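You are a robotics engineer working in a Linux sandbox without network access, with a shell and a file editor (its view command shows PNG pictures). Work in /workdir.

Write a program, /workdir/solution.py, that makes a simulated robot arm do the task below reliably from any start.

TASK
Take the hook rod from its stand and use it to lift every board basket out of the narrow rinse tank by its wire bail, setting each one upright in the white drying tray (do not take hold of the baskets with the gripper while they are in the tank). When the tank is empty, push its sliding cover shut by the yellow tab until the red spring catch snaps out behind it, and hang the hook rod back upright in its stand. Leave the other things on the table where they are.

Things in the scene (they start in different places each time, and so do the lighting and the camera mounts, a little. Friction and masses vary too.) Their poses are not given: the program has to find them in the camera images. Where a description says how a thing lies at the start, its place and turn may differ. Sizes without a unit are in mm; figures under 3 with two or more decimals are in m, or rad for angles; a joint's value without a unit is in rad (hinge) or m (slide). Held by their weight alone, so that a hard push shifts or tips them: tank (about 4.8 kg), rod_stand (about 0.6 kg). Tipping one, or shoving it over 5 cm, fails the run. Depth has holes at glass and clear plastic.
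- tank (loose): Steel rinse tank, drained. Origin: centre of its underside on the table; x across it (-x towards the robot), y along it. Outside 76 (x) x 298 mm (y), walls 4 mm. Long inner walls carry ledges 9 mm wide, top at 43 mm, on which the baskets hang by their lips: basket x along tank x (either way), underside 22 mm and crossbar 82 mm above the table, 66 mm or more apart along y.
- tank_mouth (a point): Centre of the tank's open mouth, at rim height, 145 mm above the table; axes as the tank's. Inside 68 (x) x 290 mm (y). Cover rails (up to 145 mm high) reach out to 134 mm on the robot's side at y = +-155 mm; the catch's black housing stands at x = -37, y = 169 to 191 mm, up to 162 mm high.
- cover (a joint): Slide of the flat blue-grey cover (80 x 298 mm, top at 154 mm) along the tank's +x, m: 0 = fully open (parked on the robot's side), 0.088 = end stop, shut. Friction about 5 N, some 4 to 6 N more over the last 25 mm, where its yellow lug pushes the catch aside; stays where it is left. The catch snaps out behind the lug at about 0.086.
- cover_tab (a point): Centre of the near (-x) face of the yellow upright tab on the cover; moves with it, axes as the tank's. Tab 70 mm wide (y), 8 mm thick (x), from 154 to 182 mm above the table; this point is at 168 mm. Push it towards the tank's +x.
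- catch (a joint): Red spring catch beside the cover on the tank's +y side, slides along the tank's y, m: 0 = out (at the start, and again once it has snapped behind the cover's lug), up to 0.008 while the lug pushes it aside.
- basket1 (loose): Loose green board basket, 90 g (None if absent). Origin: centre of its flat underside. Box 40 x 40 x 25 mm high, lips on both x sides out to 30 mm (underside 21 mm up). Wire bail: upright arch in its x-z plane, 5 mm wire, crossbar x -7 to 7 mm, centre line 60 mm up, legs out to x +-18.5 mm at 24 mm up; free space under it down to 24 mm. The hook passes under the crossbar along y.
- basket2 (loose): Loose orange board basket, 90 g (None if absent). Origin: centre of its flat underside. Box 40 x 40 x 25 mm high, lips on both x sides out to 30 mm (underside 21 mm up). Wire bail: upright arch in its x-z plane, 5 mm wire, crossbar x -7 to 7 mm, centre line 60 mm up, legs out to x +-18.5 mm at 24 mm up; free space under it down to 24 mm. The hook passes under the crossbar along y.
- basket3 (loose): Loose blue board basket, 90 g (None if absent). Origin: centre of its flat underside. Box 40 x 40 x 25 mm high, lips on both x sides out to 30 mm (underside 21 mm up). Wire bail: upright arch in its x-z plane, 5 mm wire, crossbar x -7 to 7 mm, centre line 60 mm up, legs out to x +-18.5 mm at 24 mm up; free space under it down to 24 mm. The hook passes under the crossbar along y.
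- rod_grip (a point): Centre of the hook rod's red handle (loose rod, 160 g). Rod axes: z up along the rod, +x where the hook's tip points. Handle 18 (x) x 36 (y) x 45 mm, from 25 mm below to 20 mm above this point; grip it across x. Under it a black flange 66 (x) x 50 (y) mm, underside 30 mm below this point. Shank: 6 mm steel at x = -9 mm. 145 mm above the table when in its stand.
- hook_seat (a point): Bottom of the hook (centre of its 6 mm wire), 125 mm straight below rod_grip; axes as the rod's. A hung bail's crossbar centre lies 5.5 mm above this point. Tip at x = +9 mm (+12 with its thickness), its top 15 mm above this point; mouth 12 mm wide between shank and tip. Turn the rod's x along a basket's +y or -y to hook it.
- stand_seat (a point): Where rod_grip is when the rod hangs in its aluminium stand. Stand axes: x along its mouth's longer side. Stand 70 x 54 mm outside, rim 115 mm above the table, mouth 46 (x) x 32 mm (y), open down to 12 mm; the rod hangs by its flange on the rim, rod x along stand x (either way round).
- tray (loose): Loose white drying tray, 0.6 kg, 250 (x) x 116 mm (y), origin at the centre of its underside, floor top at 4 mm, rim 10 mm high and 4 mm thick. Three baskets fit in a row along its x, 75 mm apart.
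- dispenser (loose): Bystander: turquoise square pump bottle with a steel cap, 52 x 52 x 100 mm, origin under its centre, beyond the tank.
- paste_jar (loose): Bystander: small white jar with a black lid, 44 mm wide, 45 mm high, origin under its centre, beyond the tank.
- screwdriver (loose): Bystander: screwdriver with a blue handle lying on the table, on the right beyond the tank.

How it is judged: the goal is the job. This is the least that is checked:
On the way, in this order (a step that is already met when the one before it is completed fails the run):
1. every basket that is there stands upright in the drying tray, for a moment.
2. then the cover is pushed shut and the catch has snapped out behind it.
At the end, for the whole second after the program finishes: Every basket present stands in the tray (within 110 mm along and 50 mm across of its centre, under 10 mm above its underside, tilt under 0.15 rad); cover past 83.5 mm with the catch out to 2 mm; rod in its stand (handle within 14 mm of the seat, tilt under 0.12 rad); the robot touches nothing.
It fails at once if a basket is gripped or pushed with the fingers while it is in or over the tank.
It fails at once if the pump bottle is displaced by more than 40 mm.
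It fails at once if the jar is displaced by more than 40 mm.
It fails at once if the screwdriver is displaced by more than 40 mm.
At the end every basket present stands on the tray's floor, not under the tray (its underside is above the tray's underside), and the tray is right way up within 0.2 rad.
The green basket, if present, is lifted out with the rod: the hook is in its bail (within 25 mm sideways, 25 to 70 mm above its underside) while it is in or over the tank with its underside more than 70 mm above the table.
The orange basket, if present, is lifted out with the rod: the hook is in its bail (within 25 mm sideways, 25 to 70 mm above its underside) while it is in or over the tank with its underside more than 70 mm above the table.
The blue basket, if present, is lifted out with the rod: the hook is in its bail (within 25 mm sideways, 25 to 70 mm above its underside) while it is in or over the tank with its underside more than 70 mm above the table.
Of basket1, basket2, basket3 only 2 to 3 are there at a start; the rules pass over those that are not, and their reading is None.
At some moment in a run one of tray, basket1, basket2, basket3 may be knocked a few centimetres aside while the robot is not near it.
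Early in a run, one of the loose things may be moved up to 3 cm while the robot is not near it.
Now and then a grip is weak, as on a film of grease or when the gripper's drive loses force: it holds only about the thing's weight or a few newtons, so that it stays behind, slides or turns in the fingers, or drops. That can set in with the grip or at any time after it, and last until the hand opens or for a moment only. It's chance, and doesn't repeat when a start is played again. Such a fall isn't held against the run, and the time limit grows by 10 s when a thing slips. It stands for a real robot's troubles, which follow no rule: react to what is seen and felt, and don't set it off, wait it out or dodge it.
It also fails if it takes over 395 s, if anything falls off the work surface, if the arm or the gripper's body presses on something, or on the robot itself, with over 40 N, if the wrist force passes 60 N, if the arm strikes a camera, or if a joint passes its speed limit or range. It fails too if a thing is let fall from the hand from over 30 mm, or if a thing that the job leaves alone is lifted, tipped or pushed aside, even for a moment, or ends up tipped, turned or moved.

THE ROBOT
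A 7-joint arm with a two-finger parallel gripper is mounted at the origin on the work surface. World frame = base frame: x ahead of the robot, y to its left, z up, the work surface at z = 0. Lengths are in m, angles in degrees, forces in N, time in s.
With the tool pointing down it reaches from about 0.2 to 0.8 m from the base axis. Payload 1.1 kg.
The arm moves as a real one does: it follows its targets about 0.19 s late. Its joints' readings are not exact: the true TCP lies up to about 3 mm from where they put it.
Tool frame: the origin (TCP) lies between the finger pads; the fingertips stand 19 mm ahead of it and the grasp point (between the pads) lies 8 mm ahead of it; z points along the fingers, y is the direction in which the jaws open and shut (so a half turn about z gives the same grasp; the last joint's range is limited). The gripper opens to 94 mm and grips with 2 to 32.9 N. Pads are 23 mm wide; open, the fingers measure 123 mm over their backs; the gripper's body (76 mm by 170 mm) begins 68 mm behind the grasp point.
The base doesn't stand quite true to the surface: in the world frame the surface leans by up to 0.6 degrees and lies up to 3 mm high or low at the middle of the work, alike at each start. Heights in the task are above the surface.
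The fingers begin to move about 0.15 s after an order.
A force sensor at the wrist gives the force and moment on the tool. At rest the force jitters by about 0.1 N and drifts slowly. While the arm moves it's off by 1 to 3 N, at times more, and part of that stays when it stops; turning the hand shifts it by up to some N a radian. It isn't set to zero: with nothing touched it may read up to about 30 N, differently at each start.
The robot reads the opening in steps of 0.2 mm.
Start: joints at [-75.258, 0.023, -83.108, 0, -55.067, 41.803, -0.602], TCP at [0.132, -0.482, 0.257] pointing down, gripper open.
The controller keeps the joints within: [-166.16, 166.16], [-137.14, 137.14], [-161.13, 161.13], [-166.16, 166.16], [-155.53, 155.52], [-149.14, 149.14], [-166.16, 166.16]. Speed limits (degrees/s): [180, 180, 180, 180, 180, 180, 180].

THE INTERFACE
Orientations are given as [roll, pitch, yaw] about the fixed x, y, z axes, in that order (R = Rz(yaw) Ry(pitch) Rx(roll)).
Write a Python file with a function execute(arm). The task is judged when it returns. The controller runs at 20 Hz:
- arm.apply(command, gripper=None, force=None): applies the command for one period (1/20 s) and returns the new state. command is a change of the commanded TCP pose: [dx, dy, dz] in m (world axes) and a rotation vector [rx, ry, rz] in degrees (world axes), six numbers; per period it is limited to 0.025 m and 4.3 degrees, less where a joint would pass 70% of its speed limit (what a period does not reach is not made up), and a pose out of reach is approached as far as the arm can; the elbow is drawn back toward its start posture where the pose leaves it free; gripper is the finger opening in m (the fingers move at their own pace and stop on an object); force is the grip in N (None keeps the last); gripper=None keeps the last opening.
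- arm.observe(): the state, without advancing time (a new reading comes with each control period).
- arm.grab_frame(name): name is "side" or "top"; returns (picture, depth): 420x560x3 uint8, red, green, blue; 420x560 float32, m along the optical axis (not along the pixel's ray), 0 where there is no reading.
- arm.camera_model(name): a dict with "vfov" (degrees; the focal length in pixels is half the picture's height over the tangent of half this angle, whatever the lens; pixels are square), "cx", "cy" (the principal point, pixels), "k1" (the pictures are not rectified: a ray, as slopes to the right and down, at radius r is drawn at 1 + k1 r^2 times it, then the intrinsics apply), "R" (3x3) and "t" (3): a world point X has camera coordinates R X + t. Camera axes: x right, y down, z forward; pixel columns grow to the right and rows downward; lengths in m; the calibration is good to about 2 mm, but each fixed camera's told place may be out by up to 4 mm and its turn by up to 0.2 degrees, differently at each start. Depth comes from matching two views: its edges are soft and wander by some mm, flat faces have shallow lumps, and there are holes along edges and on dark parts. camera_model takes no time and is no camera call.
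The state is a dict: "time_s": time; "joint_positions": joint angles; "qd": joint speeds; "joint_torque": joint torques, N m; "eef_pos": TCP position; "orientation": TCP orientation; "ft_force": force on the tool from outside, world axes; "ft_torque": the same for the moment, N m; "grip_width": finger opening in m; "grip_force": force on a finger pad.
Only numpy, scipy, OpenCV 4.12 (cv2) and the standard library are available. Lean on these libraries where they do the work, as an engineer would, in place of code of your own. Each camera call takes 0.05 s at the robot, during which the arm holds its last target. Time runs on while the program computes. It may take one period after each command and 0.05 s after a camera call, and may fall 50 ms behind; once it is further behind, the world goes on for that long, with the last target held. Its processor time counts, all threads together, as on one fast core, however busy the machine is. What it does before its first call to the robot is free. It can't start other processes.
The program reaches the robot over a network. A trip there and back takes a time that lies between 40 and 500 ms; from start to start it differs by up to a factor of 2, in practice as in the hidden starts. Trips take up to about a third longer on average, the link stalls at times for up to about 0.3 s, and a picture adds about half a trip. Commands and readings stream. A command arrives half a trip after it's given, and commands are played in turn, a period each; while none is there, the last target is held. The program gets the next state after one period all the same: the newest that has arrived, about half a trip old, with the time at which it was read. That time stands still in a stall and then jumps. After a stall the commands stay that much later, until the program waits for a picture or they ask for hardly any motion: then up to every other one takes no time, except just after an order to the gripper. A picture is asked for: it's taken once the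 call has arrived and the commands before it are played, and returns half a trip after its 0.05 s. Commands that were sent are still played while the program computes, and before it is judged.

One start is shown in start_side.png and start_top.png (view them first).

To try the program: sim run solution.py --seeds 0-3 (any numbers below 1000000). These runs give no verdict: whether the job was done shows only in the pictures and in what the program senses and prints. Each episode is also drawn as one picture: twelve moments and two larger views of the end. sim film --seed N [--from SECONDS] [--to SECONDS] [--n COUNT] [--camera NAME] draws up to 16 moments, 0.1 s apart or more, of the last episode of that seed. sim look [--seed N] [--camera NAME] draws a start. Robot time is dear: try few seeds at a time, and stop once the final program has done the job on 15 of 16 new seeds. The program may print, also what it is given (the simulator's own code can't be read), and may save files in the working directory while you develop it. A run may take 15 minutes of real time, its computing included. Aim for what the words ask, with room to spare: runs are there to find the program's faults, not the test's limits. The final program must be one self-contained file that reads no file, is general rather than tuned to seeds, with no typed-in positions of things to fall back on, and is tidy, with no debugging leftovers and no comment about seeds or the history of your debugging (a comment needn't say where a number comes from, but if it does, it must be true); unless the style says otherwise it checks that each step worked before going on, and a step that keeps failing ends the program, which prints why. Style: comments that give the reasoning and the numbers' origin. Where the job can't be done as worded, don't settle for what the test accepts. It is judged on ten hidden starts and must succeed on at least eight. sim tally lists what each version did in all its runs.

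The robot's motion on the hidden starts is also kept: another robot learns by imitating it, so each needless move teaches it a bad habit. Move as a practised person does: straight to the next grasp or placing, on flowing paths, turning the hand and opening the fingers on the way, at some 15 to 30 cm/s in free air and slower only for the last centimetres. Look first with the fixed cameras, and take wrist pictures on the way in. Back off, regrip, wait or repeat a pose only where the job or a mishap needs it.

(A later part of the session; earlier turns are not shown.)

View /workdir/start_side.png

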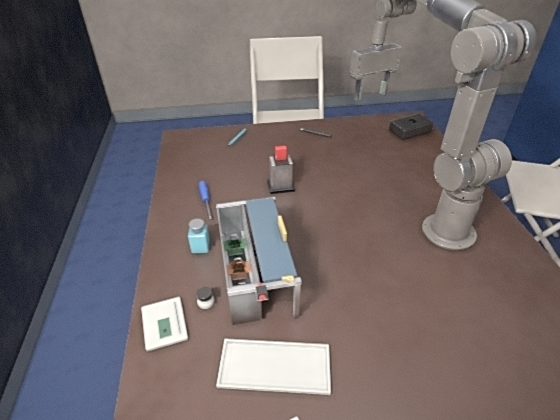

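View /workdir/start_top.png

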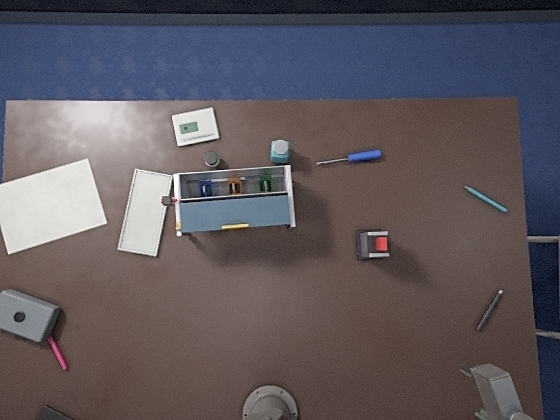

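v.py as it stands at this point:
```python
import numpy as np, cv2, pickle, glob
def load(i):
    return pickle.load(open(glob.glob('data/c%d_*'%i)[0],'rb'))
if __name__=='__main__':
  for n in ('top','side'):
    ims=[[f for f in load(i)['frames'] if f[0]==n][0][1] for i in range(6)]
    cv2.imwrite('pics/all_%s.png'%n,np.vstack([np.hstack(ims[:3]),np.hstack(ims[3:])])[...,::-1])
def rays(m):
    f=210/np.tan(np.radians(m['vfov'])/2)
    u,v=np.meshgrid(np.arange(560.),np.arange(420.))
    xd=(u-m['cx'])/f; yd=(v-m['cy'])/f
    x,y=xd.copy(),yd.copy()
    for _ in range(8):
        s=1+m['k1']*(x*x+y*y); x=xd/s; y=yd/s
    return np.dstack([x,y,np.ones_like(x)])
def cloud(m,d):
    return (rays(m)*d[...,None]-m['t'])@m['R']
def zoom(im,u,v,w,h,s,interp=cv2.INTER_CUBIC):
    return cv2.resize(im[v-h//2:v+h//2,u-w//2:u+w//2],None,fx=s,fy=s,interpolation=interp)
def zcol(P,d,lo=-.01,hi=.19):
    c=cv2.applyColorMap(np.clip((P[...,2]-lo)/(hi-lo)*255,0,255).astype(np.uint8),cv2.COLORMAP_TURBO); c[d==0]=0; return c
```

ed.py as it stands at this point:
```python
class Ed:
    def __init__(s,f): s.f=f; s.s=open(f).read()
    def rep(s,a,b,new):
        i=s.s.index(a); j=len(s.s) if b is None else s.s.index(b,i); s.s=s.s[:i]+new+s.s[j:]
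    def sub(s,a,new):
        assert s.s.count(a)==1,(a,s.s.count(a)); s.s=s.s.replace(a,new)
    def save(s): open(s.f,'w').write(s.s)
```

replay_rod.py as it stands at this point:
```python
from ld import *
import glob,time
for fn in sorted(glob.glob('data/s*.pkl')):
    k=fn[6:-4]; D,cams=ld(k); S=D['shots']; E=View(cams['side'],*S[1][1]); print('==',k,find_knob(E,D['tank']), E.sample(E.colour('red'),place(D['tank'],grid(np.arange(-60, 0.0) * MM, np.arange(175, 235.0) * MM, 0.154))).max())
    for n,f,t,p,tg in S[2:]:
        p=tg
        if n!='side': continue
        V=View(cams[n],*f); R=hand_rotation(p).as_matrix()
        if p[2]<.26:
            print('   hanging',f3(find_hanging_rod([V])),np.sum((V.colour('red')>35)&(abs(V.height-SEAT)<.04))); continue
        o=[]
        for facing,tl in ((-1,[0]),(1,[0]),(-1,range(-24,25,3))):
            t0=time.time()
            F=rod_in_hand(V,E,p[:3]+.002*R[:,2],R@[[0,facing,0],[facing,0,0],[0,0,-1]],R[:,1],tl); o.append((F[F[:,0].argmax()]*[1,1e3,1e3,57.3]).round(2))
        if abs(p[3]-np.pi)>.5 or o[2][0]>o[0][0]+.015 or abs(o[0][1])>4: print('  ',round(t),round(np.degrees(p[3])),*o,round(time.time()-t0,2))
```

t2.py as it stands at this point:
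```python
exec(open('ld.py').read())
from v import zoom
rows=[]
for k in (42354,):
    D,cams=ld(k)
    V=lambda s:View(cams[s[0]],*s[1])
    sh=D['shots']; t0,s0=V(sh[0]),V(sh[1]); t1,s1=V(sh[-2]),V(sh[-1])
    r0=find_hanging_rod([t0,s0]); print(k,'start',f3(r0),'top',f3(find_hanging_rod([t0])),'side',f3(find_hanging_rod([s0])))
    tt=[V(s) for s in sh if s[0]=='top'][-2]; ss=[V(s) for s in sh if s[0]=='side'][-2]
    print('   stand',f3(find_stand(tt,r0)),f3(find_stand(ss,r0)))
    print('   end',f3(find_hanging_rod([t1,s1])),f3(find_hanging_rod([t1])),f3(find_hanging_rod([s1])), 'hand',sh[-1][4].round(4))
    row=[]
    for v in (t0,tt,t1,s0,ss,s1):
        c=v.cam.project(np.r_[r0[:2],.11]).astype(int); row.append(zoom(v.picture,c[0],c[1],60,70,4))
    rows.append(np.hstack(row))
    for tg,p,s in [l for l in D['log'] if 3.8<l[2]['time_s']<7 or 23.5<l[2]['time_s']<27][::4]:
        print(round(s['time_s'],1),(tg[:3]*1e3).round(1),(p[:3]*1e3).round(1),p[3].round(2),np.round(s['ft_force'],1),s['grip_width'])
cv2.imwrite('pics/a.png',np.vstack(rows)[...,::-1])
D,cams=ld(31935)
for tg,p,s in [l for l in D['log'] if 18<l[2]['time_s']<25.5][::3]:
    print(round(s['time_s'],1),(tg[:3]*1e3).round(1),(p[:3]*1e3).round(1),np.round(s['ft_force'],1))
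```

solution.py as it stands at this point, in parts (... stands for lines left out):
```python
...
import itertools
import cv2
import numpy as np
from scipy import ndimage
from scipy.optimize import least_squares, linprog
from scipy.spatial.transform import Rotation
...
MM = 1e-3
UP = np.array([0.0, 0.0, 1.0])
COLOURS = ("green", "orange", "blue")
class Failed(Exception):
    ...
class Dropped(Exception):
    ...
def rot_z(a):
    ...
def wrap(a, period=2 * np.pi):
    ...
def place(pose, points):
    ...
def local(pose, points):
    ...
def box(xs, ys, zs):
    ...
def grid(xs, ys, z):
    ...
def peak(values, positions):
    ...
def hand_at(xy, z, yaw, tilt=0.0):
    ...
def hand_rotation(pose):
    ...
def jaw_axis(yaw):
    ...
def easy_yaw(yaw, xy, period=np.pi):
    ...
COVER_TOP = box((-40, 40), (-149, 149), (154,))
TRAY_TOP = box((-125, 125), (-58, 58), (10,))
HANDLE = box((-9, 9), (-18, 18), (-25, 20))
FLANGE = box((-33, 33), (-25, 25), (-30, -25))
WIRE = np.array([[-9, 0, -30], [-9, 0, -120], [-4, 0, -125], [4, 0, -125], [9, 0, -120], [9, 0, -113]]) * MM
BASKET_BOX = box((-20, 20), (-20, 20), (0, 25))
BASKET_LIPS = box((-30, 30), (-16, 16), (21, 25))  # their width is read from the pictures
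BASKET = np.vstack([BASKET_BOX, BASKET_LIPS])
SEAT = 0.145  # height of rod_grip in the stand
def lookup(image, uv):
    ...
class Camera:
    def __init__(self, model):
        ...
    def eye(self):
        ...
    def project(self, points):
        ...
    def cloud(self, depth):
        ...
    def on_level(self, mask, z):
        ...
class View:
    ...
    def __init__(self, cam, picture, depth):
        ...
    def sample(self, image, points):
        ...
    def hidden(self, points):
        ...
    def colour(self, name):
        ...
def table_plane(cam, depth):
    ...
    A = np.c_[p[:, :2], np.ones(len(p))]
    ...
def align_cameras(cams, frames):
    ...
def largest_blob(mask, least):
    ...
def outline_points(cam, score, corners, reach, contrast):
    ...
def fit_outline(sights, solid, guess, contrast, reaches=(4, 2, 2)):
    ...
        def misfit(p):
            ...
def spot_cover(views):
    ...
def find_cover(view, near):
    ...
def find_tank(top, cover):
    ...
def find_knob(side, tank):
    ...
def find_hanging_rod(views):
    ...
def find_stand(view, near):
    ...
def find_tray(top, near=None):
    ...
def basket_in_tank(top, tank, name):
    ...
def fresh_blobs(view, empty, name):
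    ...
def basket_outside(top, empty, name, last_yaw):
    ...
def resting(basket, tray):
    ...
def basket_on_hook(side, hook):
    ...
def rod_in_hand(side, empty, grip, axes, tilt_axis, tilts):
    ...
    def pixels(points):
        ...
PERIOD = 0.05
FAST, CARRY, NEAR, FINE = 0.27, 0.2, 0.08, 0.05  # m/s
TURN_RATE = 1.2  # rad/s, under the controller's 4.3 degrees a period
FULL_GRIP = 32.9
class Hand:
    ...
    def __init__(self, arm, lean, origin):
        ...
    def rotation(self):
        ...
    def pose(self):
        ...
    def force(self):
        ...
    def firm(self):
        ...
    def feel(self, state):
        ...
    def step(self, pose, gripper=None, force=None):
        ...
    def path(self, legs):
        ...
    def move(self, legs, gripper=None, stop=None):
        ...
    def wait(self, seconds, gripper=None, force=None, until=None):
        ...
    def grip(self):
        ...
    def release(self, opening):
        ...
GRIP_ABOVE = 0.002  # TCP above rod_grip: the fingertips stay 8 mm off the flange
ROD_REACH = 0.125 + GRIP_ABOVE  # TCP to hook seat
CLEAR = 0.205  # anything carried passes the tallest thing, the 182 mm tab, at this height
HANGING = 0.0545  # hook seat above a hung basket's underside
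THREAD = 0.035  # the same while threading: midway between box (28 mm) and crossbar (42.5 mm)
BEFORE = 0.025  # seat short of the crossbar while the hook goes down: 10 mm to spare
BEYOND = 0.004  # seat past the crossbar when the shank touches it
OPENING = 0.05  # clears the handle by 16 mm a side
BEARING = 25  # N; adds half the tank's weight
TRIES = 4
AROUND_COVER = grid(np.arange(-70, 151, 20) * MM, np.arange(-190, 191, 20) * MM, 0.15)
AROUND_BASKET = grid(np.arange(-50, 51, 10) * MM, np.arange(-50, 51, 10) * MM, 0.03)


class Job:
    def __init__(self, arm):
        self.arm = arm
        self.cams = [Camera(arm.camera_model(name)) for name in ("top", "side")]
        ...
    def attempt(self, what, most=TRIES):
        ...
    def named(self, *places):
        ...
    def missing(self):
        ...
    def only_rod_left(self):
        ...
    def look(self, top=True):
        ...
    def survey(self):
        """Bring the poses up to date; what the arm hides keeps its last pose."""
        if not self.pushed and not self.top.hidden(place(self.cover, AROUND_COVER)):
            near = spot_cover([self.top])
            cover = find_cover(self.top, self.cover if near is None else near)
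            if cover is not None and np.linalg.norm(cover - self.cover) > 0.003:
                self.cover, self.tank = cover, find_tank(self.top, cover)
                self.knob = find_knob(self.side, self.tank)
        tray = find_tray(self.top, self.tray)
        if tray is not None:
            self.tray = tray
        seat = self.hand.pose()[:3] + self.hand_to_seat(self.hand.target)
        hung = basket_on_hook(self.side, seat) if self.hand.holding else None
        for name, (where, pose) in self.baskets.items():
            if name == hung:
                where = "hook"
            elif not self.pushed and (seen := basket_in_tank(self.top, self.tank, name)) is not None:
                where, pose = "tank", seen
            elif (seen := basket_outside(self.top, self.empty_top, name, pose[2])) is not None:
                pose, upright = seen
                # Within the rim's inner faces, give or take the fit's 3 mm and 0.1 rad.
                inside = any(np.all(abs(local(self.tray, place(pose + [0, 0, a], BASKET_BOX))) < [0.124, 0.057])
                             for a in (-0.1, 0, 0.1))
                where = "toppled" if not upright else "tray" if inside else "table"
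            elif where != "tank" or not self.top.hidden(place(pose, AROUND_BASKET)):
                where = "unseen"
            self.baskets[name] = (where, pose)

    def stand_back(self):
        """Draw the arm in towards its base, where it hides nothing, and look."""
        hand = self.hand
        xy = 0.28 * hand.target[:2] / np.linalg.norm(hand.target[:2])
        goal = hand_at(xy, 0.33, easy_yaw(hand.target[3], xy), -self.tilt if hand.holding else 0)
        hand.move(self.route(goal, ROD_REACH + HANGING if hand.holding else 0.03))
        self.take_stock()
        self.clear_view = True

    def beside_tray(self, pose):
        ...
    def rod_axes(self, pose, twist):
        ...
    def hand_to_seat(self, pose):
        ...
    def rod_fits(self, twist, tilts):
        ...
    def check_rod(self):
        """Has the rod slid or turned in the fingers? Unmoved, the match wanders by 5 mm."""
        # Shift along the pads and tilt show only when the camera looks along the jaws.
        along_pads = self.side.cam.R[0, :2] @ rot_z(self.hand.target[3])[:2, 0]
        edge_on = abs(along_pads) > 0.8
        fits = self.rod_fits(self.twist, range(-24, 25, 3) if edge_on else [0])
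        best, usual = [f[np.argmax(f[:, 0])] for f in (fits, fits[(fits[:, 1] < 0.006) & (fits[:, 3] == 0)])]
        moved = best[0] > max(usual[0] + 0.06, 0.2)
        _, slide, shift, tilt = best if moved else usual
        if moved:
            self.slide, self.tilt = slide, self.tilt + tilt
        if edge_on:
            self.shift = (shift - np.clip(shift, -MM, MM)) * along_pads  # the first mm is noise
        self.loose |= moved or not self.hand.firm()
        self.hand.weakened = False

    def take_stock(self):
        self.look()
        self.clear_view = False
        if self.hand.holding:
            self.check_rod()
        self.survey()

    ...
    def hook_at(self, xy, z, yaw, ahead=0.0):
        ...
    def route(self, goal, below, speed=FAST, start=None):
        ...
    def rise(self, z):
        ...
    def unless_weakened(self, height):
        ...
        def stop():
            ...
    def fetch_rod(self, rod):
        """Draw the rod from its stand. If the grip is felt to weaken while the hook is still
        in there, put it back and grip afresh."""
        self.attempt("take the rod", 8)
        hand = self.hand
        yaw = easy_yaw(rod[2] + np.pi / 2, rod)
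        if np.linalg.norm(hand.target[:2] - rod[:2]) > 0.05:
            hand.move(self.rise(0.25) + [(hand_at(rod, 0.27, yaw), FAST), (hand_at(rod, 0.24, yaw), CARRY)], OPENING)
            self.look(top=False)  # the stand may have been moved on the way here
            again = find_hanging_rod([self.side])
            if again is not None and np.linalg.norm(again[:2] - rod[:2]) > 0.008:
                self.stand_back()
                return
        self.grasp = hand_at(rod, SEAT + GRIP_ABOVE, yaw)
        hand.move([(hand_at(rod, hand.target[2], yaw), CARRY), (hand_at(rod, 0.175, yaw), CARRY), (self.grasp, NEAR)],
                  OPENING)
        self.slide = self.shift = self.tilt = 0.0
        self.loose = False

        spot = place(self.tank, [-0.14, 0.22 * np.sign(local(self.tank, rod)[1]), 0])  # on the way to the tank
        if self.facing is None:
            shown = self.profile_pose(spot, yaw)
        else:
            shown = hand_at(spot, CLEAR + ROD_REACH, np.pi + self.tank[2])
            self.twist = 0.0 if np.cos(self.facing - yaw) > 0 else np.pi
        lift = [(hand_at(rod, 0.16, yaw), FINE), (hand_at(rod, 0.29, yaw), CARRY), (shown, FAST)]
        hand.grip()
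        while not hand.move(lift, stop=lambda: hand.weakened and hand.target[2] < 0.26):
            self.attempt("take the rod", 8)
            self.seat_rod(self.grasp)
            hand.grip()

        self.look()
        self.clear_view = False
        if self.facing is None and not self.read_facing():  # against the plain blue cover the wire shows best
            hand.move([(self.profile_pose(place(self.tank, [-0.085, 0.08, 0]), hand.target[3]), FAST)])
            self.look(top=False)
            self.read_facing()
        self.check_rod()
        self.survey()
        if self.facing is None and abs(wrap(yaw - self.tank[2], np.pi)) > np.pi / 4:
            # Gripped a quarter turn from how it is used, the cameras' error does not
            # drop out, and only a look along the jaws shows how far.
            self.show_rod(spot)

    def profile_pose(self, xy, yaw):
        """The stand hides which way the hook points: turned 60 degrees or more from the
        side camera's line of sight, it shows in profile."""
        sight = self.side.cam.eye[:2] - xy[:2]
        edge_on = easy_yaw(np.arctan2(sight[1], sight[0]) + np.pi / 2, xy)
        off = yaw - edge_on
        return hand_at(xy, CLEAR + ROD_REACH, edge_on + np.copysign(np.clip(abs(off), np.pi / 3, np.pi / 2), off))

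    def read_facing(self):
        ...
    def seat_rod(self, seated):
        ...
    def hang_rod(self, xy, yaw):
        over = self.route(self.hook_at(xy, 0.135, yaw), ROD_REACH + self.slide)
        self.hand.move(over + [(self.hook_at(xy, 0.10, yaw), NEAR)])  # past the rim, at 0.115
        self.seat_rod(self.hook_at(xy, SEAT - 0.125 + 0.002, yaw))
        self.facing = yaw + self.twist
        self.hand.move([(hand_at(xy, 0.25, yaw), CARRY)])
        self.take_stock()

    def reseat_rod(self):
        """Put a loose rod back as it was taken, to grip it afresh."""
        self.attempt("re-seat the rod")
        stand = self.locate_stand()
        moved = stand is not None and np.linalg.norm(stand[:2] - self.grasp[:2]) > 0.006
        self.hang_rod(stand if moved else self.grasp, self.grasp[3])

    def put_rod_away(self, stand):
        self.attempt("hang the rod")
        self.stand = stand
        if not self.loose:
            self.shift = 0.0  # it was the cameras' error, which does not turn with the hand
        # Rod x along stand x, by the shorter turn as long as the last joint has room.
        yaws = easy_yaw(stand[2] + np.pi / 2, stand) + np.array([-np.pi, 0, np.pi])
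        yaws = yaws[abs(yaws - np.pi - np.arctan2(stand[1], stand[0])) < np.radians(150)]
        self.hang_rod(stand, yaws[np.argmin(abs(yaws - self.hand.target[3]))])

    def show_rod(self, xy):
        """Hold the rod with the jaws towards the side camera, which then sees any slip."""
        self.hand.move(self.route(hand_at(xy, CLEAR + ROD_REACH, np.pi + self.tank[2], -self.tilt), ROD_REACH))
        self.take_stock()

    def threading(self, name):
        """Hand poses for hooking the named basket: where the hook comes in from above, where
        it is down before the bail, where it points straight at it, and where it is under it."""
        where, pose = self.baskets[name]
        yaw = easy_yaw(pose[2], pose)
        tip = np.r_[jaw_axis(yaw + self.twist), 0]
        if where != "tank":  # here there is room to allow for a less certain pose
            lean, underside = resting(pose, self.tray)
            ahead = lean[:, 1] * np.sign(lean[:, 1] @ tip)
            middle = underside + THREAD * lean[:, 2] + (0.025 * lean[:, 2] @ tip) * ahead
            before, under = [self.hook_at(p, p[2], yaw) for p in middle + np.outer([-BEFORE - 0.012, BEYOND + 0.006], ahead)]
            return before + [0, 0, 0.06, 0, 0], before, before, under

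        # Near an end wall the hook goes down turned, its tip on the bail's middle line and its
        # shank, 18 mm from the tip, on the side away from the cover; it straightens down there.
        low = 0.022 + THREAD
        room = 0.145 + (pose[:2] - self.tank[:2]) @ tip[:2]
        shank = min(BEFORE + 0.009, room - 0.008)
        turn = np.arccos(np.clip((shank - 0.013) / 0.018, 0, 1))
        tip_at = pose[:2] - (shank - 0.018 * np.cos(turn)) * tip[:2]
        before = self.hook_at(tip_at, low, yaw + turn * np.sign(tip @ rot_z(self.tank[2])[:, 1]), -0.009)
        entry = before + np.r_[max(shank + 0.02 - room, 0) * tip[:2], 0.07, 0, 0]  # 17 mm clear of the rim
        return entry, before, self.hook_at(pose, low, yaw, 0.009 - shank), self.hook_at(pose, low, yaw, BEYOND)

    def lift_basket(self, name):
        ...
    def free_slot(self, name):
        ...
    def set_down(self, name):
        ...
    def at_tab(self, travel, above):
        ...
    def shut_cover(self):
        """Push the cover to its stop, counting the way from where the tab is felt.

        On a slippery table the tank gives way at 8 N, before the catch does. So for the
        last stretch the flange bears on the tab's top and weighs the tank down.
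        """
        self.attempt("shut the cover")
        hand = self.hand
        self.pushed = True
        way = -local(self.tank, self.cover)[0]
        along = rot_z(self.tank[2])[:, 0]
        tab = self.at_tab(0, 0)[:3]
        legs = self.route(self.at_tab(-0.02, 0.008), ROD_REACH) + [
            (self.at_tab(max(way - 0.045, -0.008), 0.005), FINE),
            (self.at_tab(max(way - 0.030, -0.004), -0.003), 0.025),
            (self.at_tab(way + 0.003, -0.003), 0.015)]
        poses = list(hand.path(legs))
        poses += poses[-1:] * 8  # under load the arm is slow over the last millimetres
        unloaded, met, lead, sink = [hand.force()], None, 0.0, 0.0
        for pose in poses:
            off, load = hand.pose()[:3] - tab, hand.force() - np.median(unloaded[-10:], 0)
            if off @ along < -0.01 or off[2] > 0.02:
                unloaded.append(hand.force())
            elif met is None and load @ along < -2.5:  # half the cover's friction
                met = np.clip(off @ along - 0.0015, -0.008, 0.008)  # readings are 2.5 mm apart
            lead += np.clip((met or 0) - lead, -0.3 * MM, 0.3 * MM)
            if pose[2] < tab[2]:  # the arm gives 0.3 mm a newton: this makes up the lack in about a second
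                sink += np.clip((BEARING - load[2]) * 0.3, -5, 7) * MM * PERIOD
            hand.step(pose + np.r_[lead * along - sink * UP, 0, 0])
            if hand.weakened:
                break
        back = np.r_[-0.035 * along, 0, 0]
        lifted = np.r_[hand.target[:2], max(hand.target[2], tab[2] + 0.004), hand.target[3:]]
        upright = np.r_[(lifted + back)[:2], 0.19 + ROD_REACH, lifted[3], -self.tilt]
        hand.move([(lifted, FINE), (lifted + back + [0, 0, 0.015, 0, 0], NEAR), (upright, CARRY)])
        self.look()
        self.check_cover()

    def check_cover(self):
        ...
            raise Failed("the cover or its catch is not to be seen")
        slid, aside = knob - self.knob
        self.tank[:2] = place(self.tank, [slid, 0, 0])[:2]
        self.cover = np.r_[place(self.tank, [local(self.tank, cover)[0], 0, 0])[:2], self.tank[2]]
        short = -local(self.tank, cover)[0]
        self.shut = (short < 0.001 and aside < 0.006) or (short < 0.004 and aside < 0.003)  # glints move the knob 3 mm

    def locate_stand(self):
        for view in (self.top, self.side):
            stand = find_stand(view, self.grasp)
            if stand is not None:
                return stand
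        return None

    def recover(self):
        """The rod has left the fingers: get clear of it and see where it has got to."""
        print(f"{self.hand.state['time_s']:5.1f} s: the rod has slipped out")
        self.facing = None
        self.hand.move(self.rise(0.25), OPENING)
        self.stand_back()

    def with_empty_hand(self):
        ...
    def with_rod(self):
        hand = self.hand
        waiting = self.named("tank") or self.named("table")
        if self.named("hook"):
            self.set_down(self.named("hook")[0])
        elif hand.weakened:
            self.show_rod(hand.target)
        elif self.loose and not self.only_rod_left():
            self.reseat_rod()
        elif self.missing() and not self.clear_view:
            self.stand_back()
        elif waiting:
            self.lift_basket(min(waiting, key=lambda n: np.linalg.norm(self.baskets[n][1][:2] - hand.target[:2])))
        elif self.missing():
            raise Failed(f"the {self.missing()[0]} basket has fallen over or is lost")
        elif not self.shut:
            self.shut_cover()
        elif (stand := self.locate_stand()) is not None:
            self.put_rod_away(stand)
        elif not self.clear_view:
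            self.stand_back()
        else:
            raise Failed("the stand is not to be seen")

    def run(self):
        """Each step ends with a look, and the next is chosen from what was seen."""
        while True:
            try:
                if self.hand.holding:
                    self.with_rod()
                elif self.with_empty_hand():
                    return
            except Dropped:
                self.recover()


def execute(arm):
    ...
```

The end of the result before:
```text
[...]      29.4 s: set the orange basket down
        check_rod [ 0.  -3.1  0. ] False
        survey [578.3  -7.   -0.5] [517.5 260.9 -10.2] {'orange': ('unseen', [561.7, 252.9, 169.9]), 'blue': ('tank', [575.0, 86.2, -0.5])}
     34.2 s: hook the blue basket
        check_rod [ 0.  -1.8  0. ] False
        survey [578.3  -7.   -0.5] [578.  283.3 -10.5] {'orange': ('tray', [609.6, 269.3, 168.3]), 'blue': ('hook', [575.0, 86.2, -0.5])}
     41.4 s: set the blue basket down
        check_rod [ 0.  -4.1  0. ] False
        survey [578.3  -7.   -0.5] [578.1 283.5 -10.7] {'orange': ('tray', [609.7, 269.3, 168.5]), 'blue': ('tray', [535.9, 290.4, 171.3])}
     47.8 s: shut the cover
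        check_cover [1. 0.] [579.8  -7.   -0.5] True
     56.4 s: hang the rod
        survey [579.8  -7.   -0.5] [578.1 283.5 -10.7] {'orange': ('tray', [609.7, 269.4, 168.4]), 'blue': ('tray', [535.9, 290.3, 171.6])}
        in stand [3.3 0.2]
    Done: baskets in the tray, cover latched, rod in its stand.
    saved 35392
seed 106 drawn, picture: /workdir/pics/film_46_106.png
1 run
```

```bash
cd /workdir; cat > t2.py <<'E'
exec(open('ld.py').read())
import glob,re
for f in sorted(glob.glob('data/s*.pkl')):
    k=re.findall(r'\d+',f)[0]; D=pickle.load(open(f,'rb'))
    L=[(s['time_s'],s['grip_force'],s['grip_width']) for _,_,s in D['log']]
    segs=[];cur=None
    for t,g,w in L:
        if .016<w<.0195 and g<31.5 and abs(g-10)>.05:
            if cur is None: cur=[t,t,g,g]; segs.append(cur)
            cur[1]=t; cur[2]=min(cur[2],g); cur[3]=g
        else: cur=None
    print(k,' '.join('[%.1f-%.1f min%.1f last%.1f]'%tuple(c) for c in segs if c[1]>c[0]))
print()
for k in (19706,14124,35392,42354,31935):
    D,cams=ld(k); sh=[s for s in D['shots'] if s[0]=='side']; E=View(cams['side'],*sh[0][1])
    for s in sh[1:]:
        pose=s[4]
        if abs(pose[2]-.317)<.002 and abs(wrap(pose[3]-np.pi))<.3:
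            R=hand_rotation(pose).as_matrix(); ax=R@np.diag([1,-1,-1])@rot_z(np.pi/2)
            fits=rod_in_hand(View(cams['side'],*s[1]),E,pose[:3]+.002*R[:,2],ax,R[:,1],range(-24,25,3))
            best,usual=[f[np.argmax(f[:,0])] for f in (fits,fits[(fits[:,1]<.006)&(fits[:,3]==0)])]
            print(k,round(s[2],1),pose.round(2),(best*[1,1e3,1e3,57.3]).round(2),(usual*[1,1e3,1e3,57.3]).round(2))
E
python3 t2.py
```

```text
10343 [8.0-8.4 min10.4 last10.4]
1225 [6.2-7.0 min4.7 last4.7]
14124 [39.0-46.1 min2.0 last2.0]
15001 
18496 
19276 
19706 [6.4-30.3 min2.0 last2.0] [41.8-76.5 min30.6 last30.6]
20798 
22265 
27979 [12.1-23.9 min1.9 last2.0]
3008 
31935 [8.2-9.0 min7.4 last7.4] [10.9-11.7 min4.1 last4.1]
33049 
34281 
34500 
35392 
40335 [8.0-8.8 min10.4 last10.4] [12.6-12.7 min14.4 last14.4]
42354 
4503 [43.6-48.2 min2.0 last2.0]
5178 [89.9-89.9 min0.0 last0.0]
5180 
5683 
6235 
6448 
8269 
8389 [8.9-9.8 min6.0 last6.0]

19706 24.2 [0.55 0.19 0.32 3.03 0.  ] [ 0.39  1.48 -4.45  3.  ] [ 0.39  1.48 -2.21  0.  ]
19706 59.8 [0.47 0.2  0.32 3.03 0.  ] [ 0.62  1.48 -1.01  0.  ] [ 0.62  1.48 -1.01  0.  ]
19706 82.8 [ 0.52 -0.07  0.32  3.03  0.  ] [0.35 0.   0.   3.  ] [ 0.31 -0.    2.72  0.  ]
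14124 22.7 [ 0.58 -0.25  0.32  3.14  0.  ] [0.33 0.   2.97 0.  ] [0.33 0.   2.97 0.  ]
14124 41.5 [0.5  0.01 0.32 3.14 0.  ] [ 0.24 -7.6   3.47 12.  ] [0.2  1.52 0.06 0.  ]
14124 67.8 [0.51 0.01 0.32 3.14 0.  ] [ 0.21 -7.6  -1.47  9.  ] [0.18 3.04 1.34 0.  ]
14124 73.5 [0.51 0.01 0.32 3.14 0.  ] [ 0.2  -7.6  -0.22  9.  ] [ 0.15 -0.   11.26  0.  ]
35392 34.2 [0.56 0.25 0.32 3.13 0.  ] [ 0.24  1.44 -2.05 -3.  ] [ 0.24  1.44 -4.13  0.  ]
35392 56.4 [ 0.5  -0.01  0.32  3.13  0.  ] [ 0.24  1.53  0.05 -3.  ] [ 0.23  0.   -3.85  0.  ]
42354 20.1 [0.55 0.03 0.32 3.   0.  ] [ 0.2  -7.55 -4.01  0.  ] [ 0.2  -7.55 -4.01  0.  ]
31935 25.6 [0.47 0.04 0.32 3.09 0.  ] [ 0.33 -6.04 -0.48  0.  ] [ 0.33 -6.04 -0.48  0.  ]
```

```bash
cd /workdir; cat > t2.py <<'E'
exec(open('ld.py').read())
from v import zoom
D,cams=ld(14124); sh=[s for s in D['shots'] if s[0]=='side']; row=[]
print(cams['side'].eye)
for s in sh:
    if 35<s[2]<50 or 59<s[2]<75:
        c=cams['side'].project(s[4][:3]-[0,0,.06]).astype(int); print(s[2],s[4].round(3)); row.append(zoom(s[1][0],c[0],c[1],60,110,3))
cv2.imwrite('pics/a.png',np.hstack(row)[...,::-1])
for tg,p,s in [l for l in D['log'] if 44<l[2]['time_s']<48][::3]:
    print(round(s['time_s'],1),(tg[:3]*1e3).round(1),(p[:3]*1e3).round(1),p[4].round(2),np.round(s['ft_force'],1))
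E
python3 t2.py
```

View /workdir/pics/a.png

```text
[0.6780549  0.82534098 0.89859342]
35.5083 [0.458 0.011 0.332 3.143 0.   ]
41.5167 [0.501 0.011 0.317 3.143 0.   ]
43.075 [0.501 0.011 0.332 3.143 0.   ]
49.625 [0.442 0.433 0.25  3.521 0.   ]
60.0333 [0.453 0.231 0.332 3.143 0.   ]
67.8167 [0.514 0.011 0.317 3.143 0.   ]
73.45 [0.515 0.011 0.317 3.143 0.   ]
44.0 [479.5 170.2 317.7] [501.1  22.8 332. ] -0.01 [2.8 0.4 4.5]
44.1 [474.1 210.  313. ] [498.5  38.5 330.6] -0.02 [1.7 2.1 4.7]
44.3 [468.7 249.8 307.7] [494.6  64.1 329.1] -0.03 [2.1 1.2 4.8]
44.4 [463.4 289.  299.6] [486.6 109.8 324.9] -0.04 [3.3 1.7 3.5]
44.6 [458.1 327.7 289.1] [480.9 151.3 320.3] -0.06 [2.7 2.4 3.8]
44.7 [452.8 366.4 278.4] [475.  190.8 317.6] -0.09 [3.1 0.2 5.1]
44.9 [447.7 404.  267.3] [468.4 236.7 314.5] -0.12 [ 1.1 -0.5  3.4]
45.1 [444.4 428.6 254.8] [462.6 275.6 305.7] -0.13 [0.8 1.2 5. ]
45.2 [443.7 434.1 241.9] [457.  309.3 294.9] -0.14 [-0.4 -0.3  3.8]
45.4 [443.7 434.2 230.1] [450.7 349.2 281.8] -0.16 [1.8 0.7 3.8]
45.5 [443.7 434.2 222.1] [445.5 388.7 270.4] -0.18 [2.5 2.2 4.2]
45.7 [443.7 434.2 220.1] [442.1 415.9 258.9] -0.2 [0.8 2.3 3.8]
45.8 [443.7 434.2 219.9] [443.3 430.6 249.7] -0.21 [1.5 1.8 4.3]
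46.0 [443.7 434.2 214.6] [444.6 434.2 241.5] -0.22 [ 1.6 -0.4  3.5]
46.1 [443.7 434.2 197.4] [443.8 433.6 227.2] -0.21 [1.7 0.4 3.6]
46.3 [443.7 434.2 175.4] [443.8 433.6 222.5] -0.21 [2.  0.7 3.8]
46.4 [443.7 434.2 158. ] [444.  433.9 220.9] -0.21 [1.9 0.5 4.7]
46.6 [443.7 434.2 148.2] [444.2 434.2 216. ] -0.21 [2.4 1.4 4. ]
46.6 [443.7 434.2 143.2] [444.1 434.1 202.6] -0.21 [2.1 2.1 4.9]
46.9 [443.7 434.2 142. ] [443.8 433.8 187.6] -0.21 [2.5 0.3 4.7]
47.0 [443.7 434.2 142. ] [443.4 433.4 158.7] -0.21 [1.9 0.8 3.2]
47.2 [443.7 434.2 142. ] [443.6 433.6 150.2] -0.21 [1.8 0.5 4.1]
47.3 [443.7 434.2 142. ] [443.7 433.7 144.8] -0.21 [2.1 1.2 3.5]
47.5 [443.7 434.2 142. ] [443.8 433.8 143.5] -0.21 [1.4 1.4 5.2]
47.6 [443.7 434.1 142.2] [444.1 434.1 143.5] -0.21 [1.4 1.3 5.7]
47.8 [443.5 434.1 149.3] [444.1 434.1 143.5] -0.21 [1.5 1.3 5.9]
47.9 [443.2 434.  172.2] [444.1 434.1 143.5] -0.21 [1.5 1.3 5.8]
```

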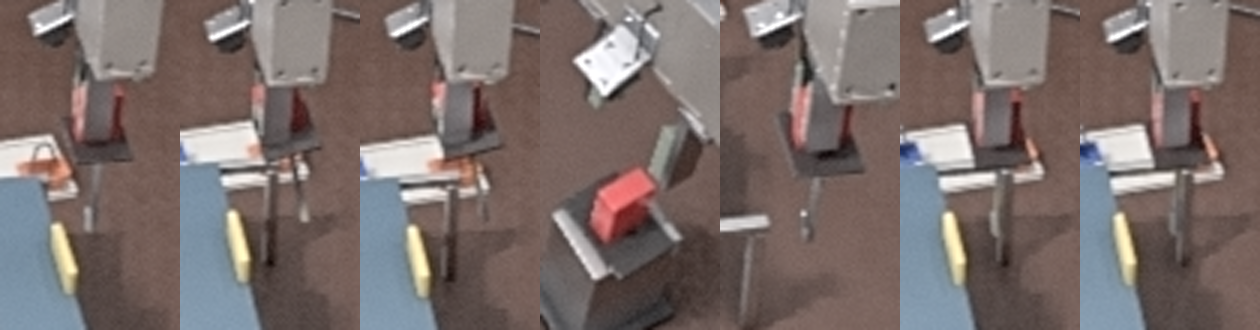

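```bash
cd /workdir; cat > e.py <<'E'
from ed import Ed
e=Ed('p2.py')
e.sub('''        seat = self.hand.pose()[:3] + self.hand_to_seat''','''        if self.hand.holding:
            self.locate_stand()
        seat = self.hand.pose()[:3] + self.hand_to_seat''')
e.rep('    def locate_stand','    def recover','')
e.sub('''    def stand_back(self):''','''    def locate_stand(self):
        """The top camera places it better; the side camera stands in until that has seen it."""
        for view in [self.top] if self.stand is not None else [self.top, self.side]:
            if not view.hidden(place([*self.grasp[:2], 0], AROUND_STAND)):
                stand = find_stand(view, self.grasp)
                if stand is not None:
                    self.stand = stand
                    return

    def stand_back(self):''')
e.sub('''AROUND_BASKET =''','''AROUND_STAND = grid(np.arange(-50, 51, 10) * MM, np.arange(-50, 51, 10) * MM, 0.115)
AROUND_BASKET =''')
e.rep('    def reseat_rod','    def threading','''    def reseat_rod(self):
        """Put a loose rod back as it was taken, to grip it afresh."""
        self.attempt("re-seat the rod")
        moved = self.stand is not None and np.linalg.norm(self.stand[:2] - self.grasp[:2]) > 0.006
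        self.hang_rod(self.stand if moved else self.grasp, self.grasp[3])

    def put_rod_away(self):
        self.attempt("hang the rod")
        if not self.loose:
            self.shift = 0.0  # in a firm grip this is mostly the cameras' error, which does not turn with the hand
        # Rod x along stand x, by the shorter turn as long as the last joint has room.
        yaws = easy_yaw(self.stand[2] + np.pi / 2, self.stand) + np.array([-np.pi, 0, np.pi])
        yaws = yaws[abs(yaws - np.pi - np.arctan2(self.stand[1], self.stand[0])) < np.radians(150)]
        self.hang_rod(self.stand, yaws[np.argmin(abs(yaws - self.hand.target[3]))])

''')
e.sub('''    def profile_pose(self, xy, yaw):''','''    def viewing_pose(self):
        """Between stand and tank, where the side camera sees the rod along the jaws and
        against bare table, and the top camera sees tank and tray."""
        xy = place(self.tank, [-0.15, 0.22 * np.sign(local(self.tank, self.grasp)[1]), 0])
        return hand_at(xy, CLEAR + ROD_REACH, np.pi + self.tank[2], -self.tilt)

    def profile_pose(self, xy, yaw):''')
e.rep("        spot = place(self.tank, [-0.14","        lift = ",'''        shown = self.viewing_pose()
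        if self.facing is None:
            shown = self.profile_pose(shown, yaw)
        else:
            self.twist = 0.0 if np.cos(self.facing - yaw) > 0 else np.pi
''')
e.sub('''            self.show_rod(spot)
''','''            hand.move([(self.viewing_pose(), FAST)])
            self.take_stock()
''')
e.sub('''        elif hand.weakened:
            self.show_rod(hand.target)
''','')
e.sub('''        elif (stand := self.locate_stand()) is not None:
            self.put_rod_away(stand)
''','''        elif self.stand is not None:
            self.put_rod_away()
''')
e.sub('''            (self.at_tab(max(way - 0.045, -0.008), 0.005), FINE),
            (self.at_tab(max(way - 0.030, -0.004), -0.003), 0.025),
''','''            (self.at_tab(max(way - 0.045, 0.002), 0.005), FINE),
            (self.at_tab(max(way - 0.030, 0.002), -0.003), 0.025),
''')
e.sub('elif met is None and load @ along < -2.5:  # half','elif met is None and load @ along < -2.5 and load[2] < 5:  # half')
e.rep("        back = np.r_[-0.035","        self.check_cover()",'''        eased = np.r_[hand.target[:2], max(hand.target[2], tab[2] + 0.004), hand.target[3:]]
        clear = eased + np.r_[0.015 * UP - 0.035 * along, 0, 0]
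        hand.move([(eased, FINE), (clear, NEAR)] + self.route(self.viewing_pose(), ROD_REACH, start=clear))
        self.take_stock()
''')
e.sub('''        if moved:
            self.slide, self.tilt = slide, self.tilt + tilt
''','''        self.slide, self.tilt = slide if moved else 0.0, self.tilt + tilt
''')
e.save()
E
python3 e.py; cat p1.py p2.py > solution.py; awk 'length>120{print FILENAME": "FNR": "length}' solution.py; cat p1.py p2.py dev.py > exp.py; for s in 107 108 109 110; do sim run exp.py --seeds $s > out_$s.txt 2>&1 & done; wait; for s in 107 108 109 110; do cut -c1-220 out_$s.txt; done
```

```text
solution.py: 891: 125
solution.py: 910: 123
seed 107: ran (62.7 s, 1.52 s of it while the program computed)
  peaks (forces smoothed over 0.04 s; joint_speed as a share of its limit): {'wrist_N': 31.51, 'joint_speed': 0.48}
  printed:
      0.9 s: take the rod
    !! firm 7.33
        read_facing 3.141592653589793 True
        check_rod [0. 0. 0.] False
        survey [682.  -10.2   4.2] [ 600.3 -271.7   -6.4] {'green': ('tank', [676.9, 88.6, 4.2]), 'orange': ('tank', [686.9, -108.7, 4.2]), 'blue': ('tank', [683.7, -9.1, 4.2])}
     10.3 s: hook the green basket
        check_rod [ 0.  -3.1  0. ] False
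        survey [682.  -10.2   4.2] [ 600.1 -270.8   -6.7] {'green': ('hook', [676.9, 88.6, 4.2]), 'orange': ('tank', [687.1, -108.9, 4.2]), 'blue': ('tank', [682.9, -9.1, 4.2])}
     17.5 s: set the green basket down
        check_rod [ 0.  -3.2  0. ] False
        survey [682.  -10.2   4.2] [ 600.4 -270.8   -6.6] {'green': ('unseen', [679.5, -280.1, 173.3]), 'orange': ('tank', [686.5, -109.1, 4.2]), 'blue': ('tank', [682.9, -9.2, 4.2])}
     21.9 s: hook the orange basket
        check_rod [ 0.  -3.7  0. ] False
        survey [682.  -10.2   4.2] [ 600.4 -271.3   -6.6] {'green': ('tray', [677.9, -283.5, -5.2]), 'orange': ('hook', [686.5, -109.1, 4.2]), 'blue': ('tank', [683.2, -9.1, 4.2])}
     28.2 s: set the orange basket down
        check_rod [ 0. -2.  0.] False
        survey [682.  -10.2   4.2] [ 600.5 -271.    -6.7] {'green': ('tray', [677.9, -284.3, -4.9]), 'orange': ('unseen', [520.9, -262.0, 173.4]), 'blue': ('tank', [684.6, -9.1, 4.2])}
     33.0 s: hook the blue basket
        check_rod [ 0.  -3.4  0. ] False
        survey [682.  -10.2   4.2] [ 600.6 -270.8   -6.4] {'green': ('unseen', [677.9, -284.3, -4.9]), 'orange': ('unseen', [520.9, -262.0, 173.4]), 'blue': ('hook', [684.6, -9.1, 4.2])}
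     40.2 s: set the blue basket down
        check_rod [ 0.  -1.6  0. ] False
        survey [682.  -10.2   4.2] [ 600.5 -271.7   -6.5] {'green': ('tray', [703.1, -249.7, -5.5]), 'orange': ('tray', [524.9, -268.3, 165.0]), 'blue': ('tray', [599.3, -274.7, -6.7])}
     45.6 s: shut the cover
        check_rod [ 0.  -2.4  0. ] False
        survey [682.  -10.2   4.2] [ 600.5 -271.7   -6.5] {'green': ('tray', [703.3, -249.8, -5.8]), 'orange': ('tray', [524.9, -268.5, 166.1]), 'blue': ('tray', [599.5, -274.9, -7.4])}
        check_cover [0.4 0. ] [682.7 -10.1   4.2] True
     55.0 s: hang the rod
        survey [682.7 -10.1   4.2] [ 600.5 -271.7   -6.5] {'green': ('tray', [703.2, -249.7, -5.5]), 'orange': ('tray', [525.0, -268.4, 166.1]), 'blue': ('tray', [599.3, -274.9, -6.5])}
        in stand [-0.6 -4.2]
    Done: baskets in the tray, cover latched, rod in its stand.
    saved 23408
seed 107 drawn, picture: /workdir/pics/film_49_107.png
1 run
seed 108: ran (70.55 s, 1.69 s of it while the program computed)
  peaks (forces smoothed over 0.04 s; joint_speed as a share of its limit): {'wrist_N': 31.73, 'joint_speed': 0.48}
  printed:
      1.1 s: take the rod
    !! firm 8.12
        read_facing 3.141592653589793 True
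        check_rod [0. 0. 0.] False
        survey [709.7 -13.9  -2.5] [ 369.  -393.     1.2] {'green': ('tank', [704.7, -99.3, -2.5]), 'orange': ('tank', [710.4, 79.2, -2.5]), 'blue': ('tank', [708.0, -23.0, -2.5])}
     11.7 s: hook the orange basket
        check_rod [0. 0. 0.] False
        survey [709.7 -13.9  -2.5] [ 369.  -392.2    1.8] {'green': ('tank', [703.8, -99.3, -2.5]), 'orange': ('hook', [710.4, 79.2, -2.5]), 'blue': ('tank', [705.3, -23.0, -2.5])}
     20.0 s: set the orange basket down
        check_rod [0. 0. 0.] False
        survey [709.7 -13.9  -2.5] [ 369.  -392.2    1.8] {'green': ('tank', [703.2, -99.2, -2.5]), 'orange': ('unseen', [448.9, -389.8, 181.8]), 'blue': ('tank', [705.3, -23.1, -2.5])}
     24.8 s: hook the green basket
        check_rod [0. 0. 0.] False
        survey [709.7 -13.9  -2.5] [ 369.5 -392.3    0.7] {'green': ('hook', [703.2, -99.2, -2.5]), 'orange': ('tray', [446.5, -398.1, 182.6]), 'blue': ('tank', [705.3, -23.0, -2.5])}
     33.3 s: set the green basket down
        check_rod [0. 0. 0.] False
        survey [709.7 -13.9  -2.5] [ 370.2 -392.3    0.5] {'green': ('unseen', [289.5, -393.2, 180.7]), 'orange': ('unseen', [446.5, -398.1, 182.6]), 'blue': ('tank', [705.5, -23.0, -2.5])}
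     38.2 s: hook the blue basket
        check_rod [0. 0. 0.] False
        survey [709.7 -13.9  -2.5] [ 369.2 -392.2    1.1] {'green': ('tray', [281.7, -401.4, 181.3]), 'orange': ('tray', [446.5, -398.2, 2.1]), 'blue': ('hook', [705.5, -23.0, -2.5])}
     47.1 s: set the blue basket down
        check_rod [ 0.  -0.3  0. ] False
        survey [709.7 -13.9  -2.5] [ 369.2 -393.     1.2] {'green': ('tray', [288.5, -365.9, 175.6]), 'orange': ('tray', [446.5, -398.1, 2.1]), 'blue': ('tray', [367.9, -400.4, 180.7])}
     52.9 s: shut the cover
        check_rod [0.  0.2 0. ] False
        survey [709.7 -13.9  -2.5] [ 369.1 -393.     1.2] {'green': ('tray', [288.5, -365.8, 176.6]), 'orange': ('tray', [446.6, -398.2, 182.0]), 'blue': ('tray', [367.8, -400.5, 180.0])}
        check_cover [ 4.4 -0. ] [713.6 -14.1  -2.5] True
     62.4 s: hang the rod
        survey [713.6 -14.1  -2.5] [ 369.1 -393.     1.2] {'green': ('tray', [288.6, -365.4, 176.6]), 'orange': ('tray', [446.4, -398.2, 182.4]), 'blue': ('tray', [367.7, -400.8, 180.3])}
        in stand [4.9 5.1]
    Done: baskets in the tray, cover latched, rod in its stand.
    saved 18585
seed 108 drawn, picture: /workdir/pics/film_47_108.png
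1 run
seed 109: ran (55.18 s, 1.35 s of it while the program computed)
  peaks (forces smoothed over 0.04 s; joint_speed as a share of its limit): {'wrist_N': 33.48, 'joint_speed': 0.49}
  printed:
      1.0 s: take the rod
    !! firm 5.73
        read_facing 3.141592653589793 True
        check_rod [0. 0. 0.] False
        survey [689.8 -71.1  -3. ] [397.  401.3   0.5] {'green': ('tank', [685.0, -160.8, -3.0]), 'blue': ('tank', [688.4, -65.4, -3.0])}
      9.0 s: hook the green basket
        check_rod [ 0.  -2.9  0. ] False
        survey [689.8 -71.1  -3. ] [396.9 400.5   0.3] {'green': ('hook', [685.0, -160.8, -3.0]), 'blue': ('tank', [690.0, -65.6, -3.0])}
     17.7 s: set the green basket down
        check_rod [ 0.  -3.4  0. ] False
        survey [689.8 -71.1  -3. ] [396.9 400.5   0.3] {'green': ('tray', [442.7, 406.5, 4.2]), 'blue': ('tank', [690.1, -65.5, -3.0])}
     22.9 s: hook the blue basket
        check_rod [ 0.  -2.1  0. ] False
        survey [689.8 -71.1  -3. ] [396.8 400.1   1. ] {'green': ('tray', [442.6, 406.5, 0.5]), 'blue': ('hook', [690.1, -65.5, -3.0])}
     31.6 s: set the blue basket down
        check_rod [ 0. -3.  0.] False
        survey [689.8 -71.1  -3. ] [397.  401.4   0.5] {'green': ('tray', [442.3, 408.0, 3.0]), 'blue': ('tray', [355.3, 405.1, 9.7])}
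     37.8 s: shut the cover
        check_rod [ 0.  -2.1  0. ] False
        survey [689.8 -71.1  -3. ] [397.  401.3   0.5] {'green': ('tray', [442.6, 407.9, 1.7]), 'blue': ('tray', [355.5, 404.8, 10.4])}
        check_cover [-1.9  0. ] [690.6 -71.1  -3. ] True
     47.3 s: hang the rod
        survey [690.6 -71.1  -3. ] [397.  401.2   0.5] {'green': ('tray', [442.8, 407.3, -0.2]), 'blue': ('tray', [355.3, 405.4, 10.2])}
        in stand [ 0.9 -4.7]
    Done: baskets in the tray, cover latched, rod in its stand.
    saved 6257
seed 109 drawn, picture: /workdir/pics/film_48_109.png
1 run
seed 110: ran (98.6 s, 2.43 s of it while the program computed)
  peaks (forces smoothed over 0.04 s; joint_speed as a share of its limit): {'wrist_N': 32.93, 'joint_speed': 0.47}
  printed:
      1.2 s: take the rod
    !! firm 6.42
        read_facing 3.141592653589793 True
        check_rod [0. 0. 0.] False
        survey [649.3  70.2   0.2] [378.3 437.6  -5.3] {'green': ('tank', [650.4, 161.1, 0.2]), 'orange': ('tank', [651.6, 69.1, 0.2]), 'blue': ('tank', [652.2, -14.2, 0.2])}
      9.6 s: hook the blue basket
        check_rod [ 0.  -4.9  0. ] False
        survey [649.3  70.2   0.2] [378.3 437.2  -5.4] {'green': ('tank', [650.3, 161.4, 0.2]), 'orange': ('tank', [651.8, 69.1, 0.2]), 'blue': ('hook', [652.2, -14.2, 0.2])}
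     17.9 s: set the blue basket down
        check_rod [ 0.  -3.7  0. ] False
        survey [649.3  70.2   0.2] [377.9 436.1  -5.1] {'green': ('tank', [650.3, 161.3, 0.2]), 'orange': ('tank', [651.4, 69.1, 0.2]), 'blue': ('unseen', [457.9, 429.6, 174.6])}
     22.9 s: hook the green basket
        check_rod [ 0.  -1.2  0. ] False
        survey [649.3  70.2   0.2] [378.1 437.   -4.8] {'green': ('hook', [650.3, 161.3, 0.2]), 'orange': ('tank', [652.3, 69.3, 0.2]), 'blue': ('tray', [458.7, 427.4, -5.8])}
     31.0 s: set the green basket down
        check_rod [ 0.  -2.8  0. ] False
        survey [649.3  70.2   0.2] [378.2 436.7  -5.3] {'green': ('unseen', [298.4, 443.7, 175.2]), 'orange': ('tank', [651.7, 69.2, 0.2]), 'blue': ('tray', [458.7, 427.8, 173.6])}
     36.1 s: hook the orange basket
        check_rod [ 0.  -1.5  0. ] False
        survey [649.3  70.2   0.2] [378.3 436.9  -5.2] {'green': ('tray', [298.4, 444.6, -1.5]), 'orange': ('hook', [651.7, 69.2, 0.2]), 'blue': ('tray', [458.7, 427.7, -6.0])}
     44.7 s: set the orange basket down
        check_rod [ 0.  -3.8  0. ] False
        survey [649.3  70.2   0.2] [378.4 438.   -5.3] {'green': ('tray', [298.7, 445.0, -1.6]), 'orange': ('table', [388.3, 474.2, 174.4]), 'blue': ('tray', [458.6, 428.1, -3.8])}
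     50.6 s: hook the orange basket
        check_rod [ 0.  -2.1  0. ] False
        survey [649.3  70.2   0.2] [378.4 437.4  -5.2] {'green': ('tray', [298.4, 445.0, -0.7]), 'orange': ('hook', [388.3, 474.2, 174.4]), 'blue': ('tray', [458.7, 427.9, -5.6])}
     57.3 s: set the orange basket down
        check_rod [ 0.  -3.8  0. ] False
        survey [649.3  70.2   0.2] [378.4 438.   -5.3] {'green': ('tray', [298.7, 444.8, -1.3]), 'orange': ('tray', [384.4, 434.0, 168.4]), 'blue': ('tray', [458.2, 427.7, 174.9])}
     63.3 s: shut the cover
        check_rod [ 0.  -4.6  0. ] False
        survey [649.3  70.2   0.2] [378.4 438.1  -5.4] {'green': ('tray', [298.7, 444.5, -2.3]), 'orange': ('tray', [384.1, 434.1, 168.1]), 'blue': ('tray', [457.9, 427.8, 172.9])}
        check_cover [1.2 0. ] [657.   70.3   0.2] True
     72.7 s: hang the rod
        survey [657.   70.3   0.2] [378.4 437.9  -5.3] {'green': ('tray', [298.7, 444.7, -1.2]), 'orange': ('tray', [384.1, 434.2, 168.4]), 'blue': ('tray', [458.0, 427.6, 173.6])}
        in stand [ -6.9 -16.8]
        survey [657.   70.3   0.2] [378.4 437.9  -5.3] {'green': ('tray', [298.8, 444.8, -1.2]), 'orange': ('tray', [384.0, 434.2, 168.1]), 'blue': ('tray', [458.1, 427.8, 173.7])}
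        stand_back
        in stand [ -4.7 -14.1]
     82.2 s: take the rod
        in stand [ -7.  -16.7]
    !! firm 86.76
        check_rod [ 0. 10.  0.] False
        survey [657.   70.3   0.2] [378.5 438.   -5.4] {'green': ('tray', [298.7, 444.4, -1.3]), 'orange': ('tray', [384.1, 434.1, 167.8]), 'blue': ('tray', [458.1, 427.8, 173.6])}
     90.6 s: hang the rod
        survey [657.   70.3   0.2] [378.4 437.9  -5.3] {'green': ('tray', [298.7, 444.7, -0.6]), 'orange': ('tray', [384.0, 434.2, 168.4]), 'blue': ('tray', [458.0, 427.7, 173.6])}
        in stand [-7.9 -0.2]
    Done: baskets in the tray, cover latched, rod in its stand.
    saved 26564
seed 110 drawn, picture: /workdir/pics/film_50_110.png
1 run
```

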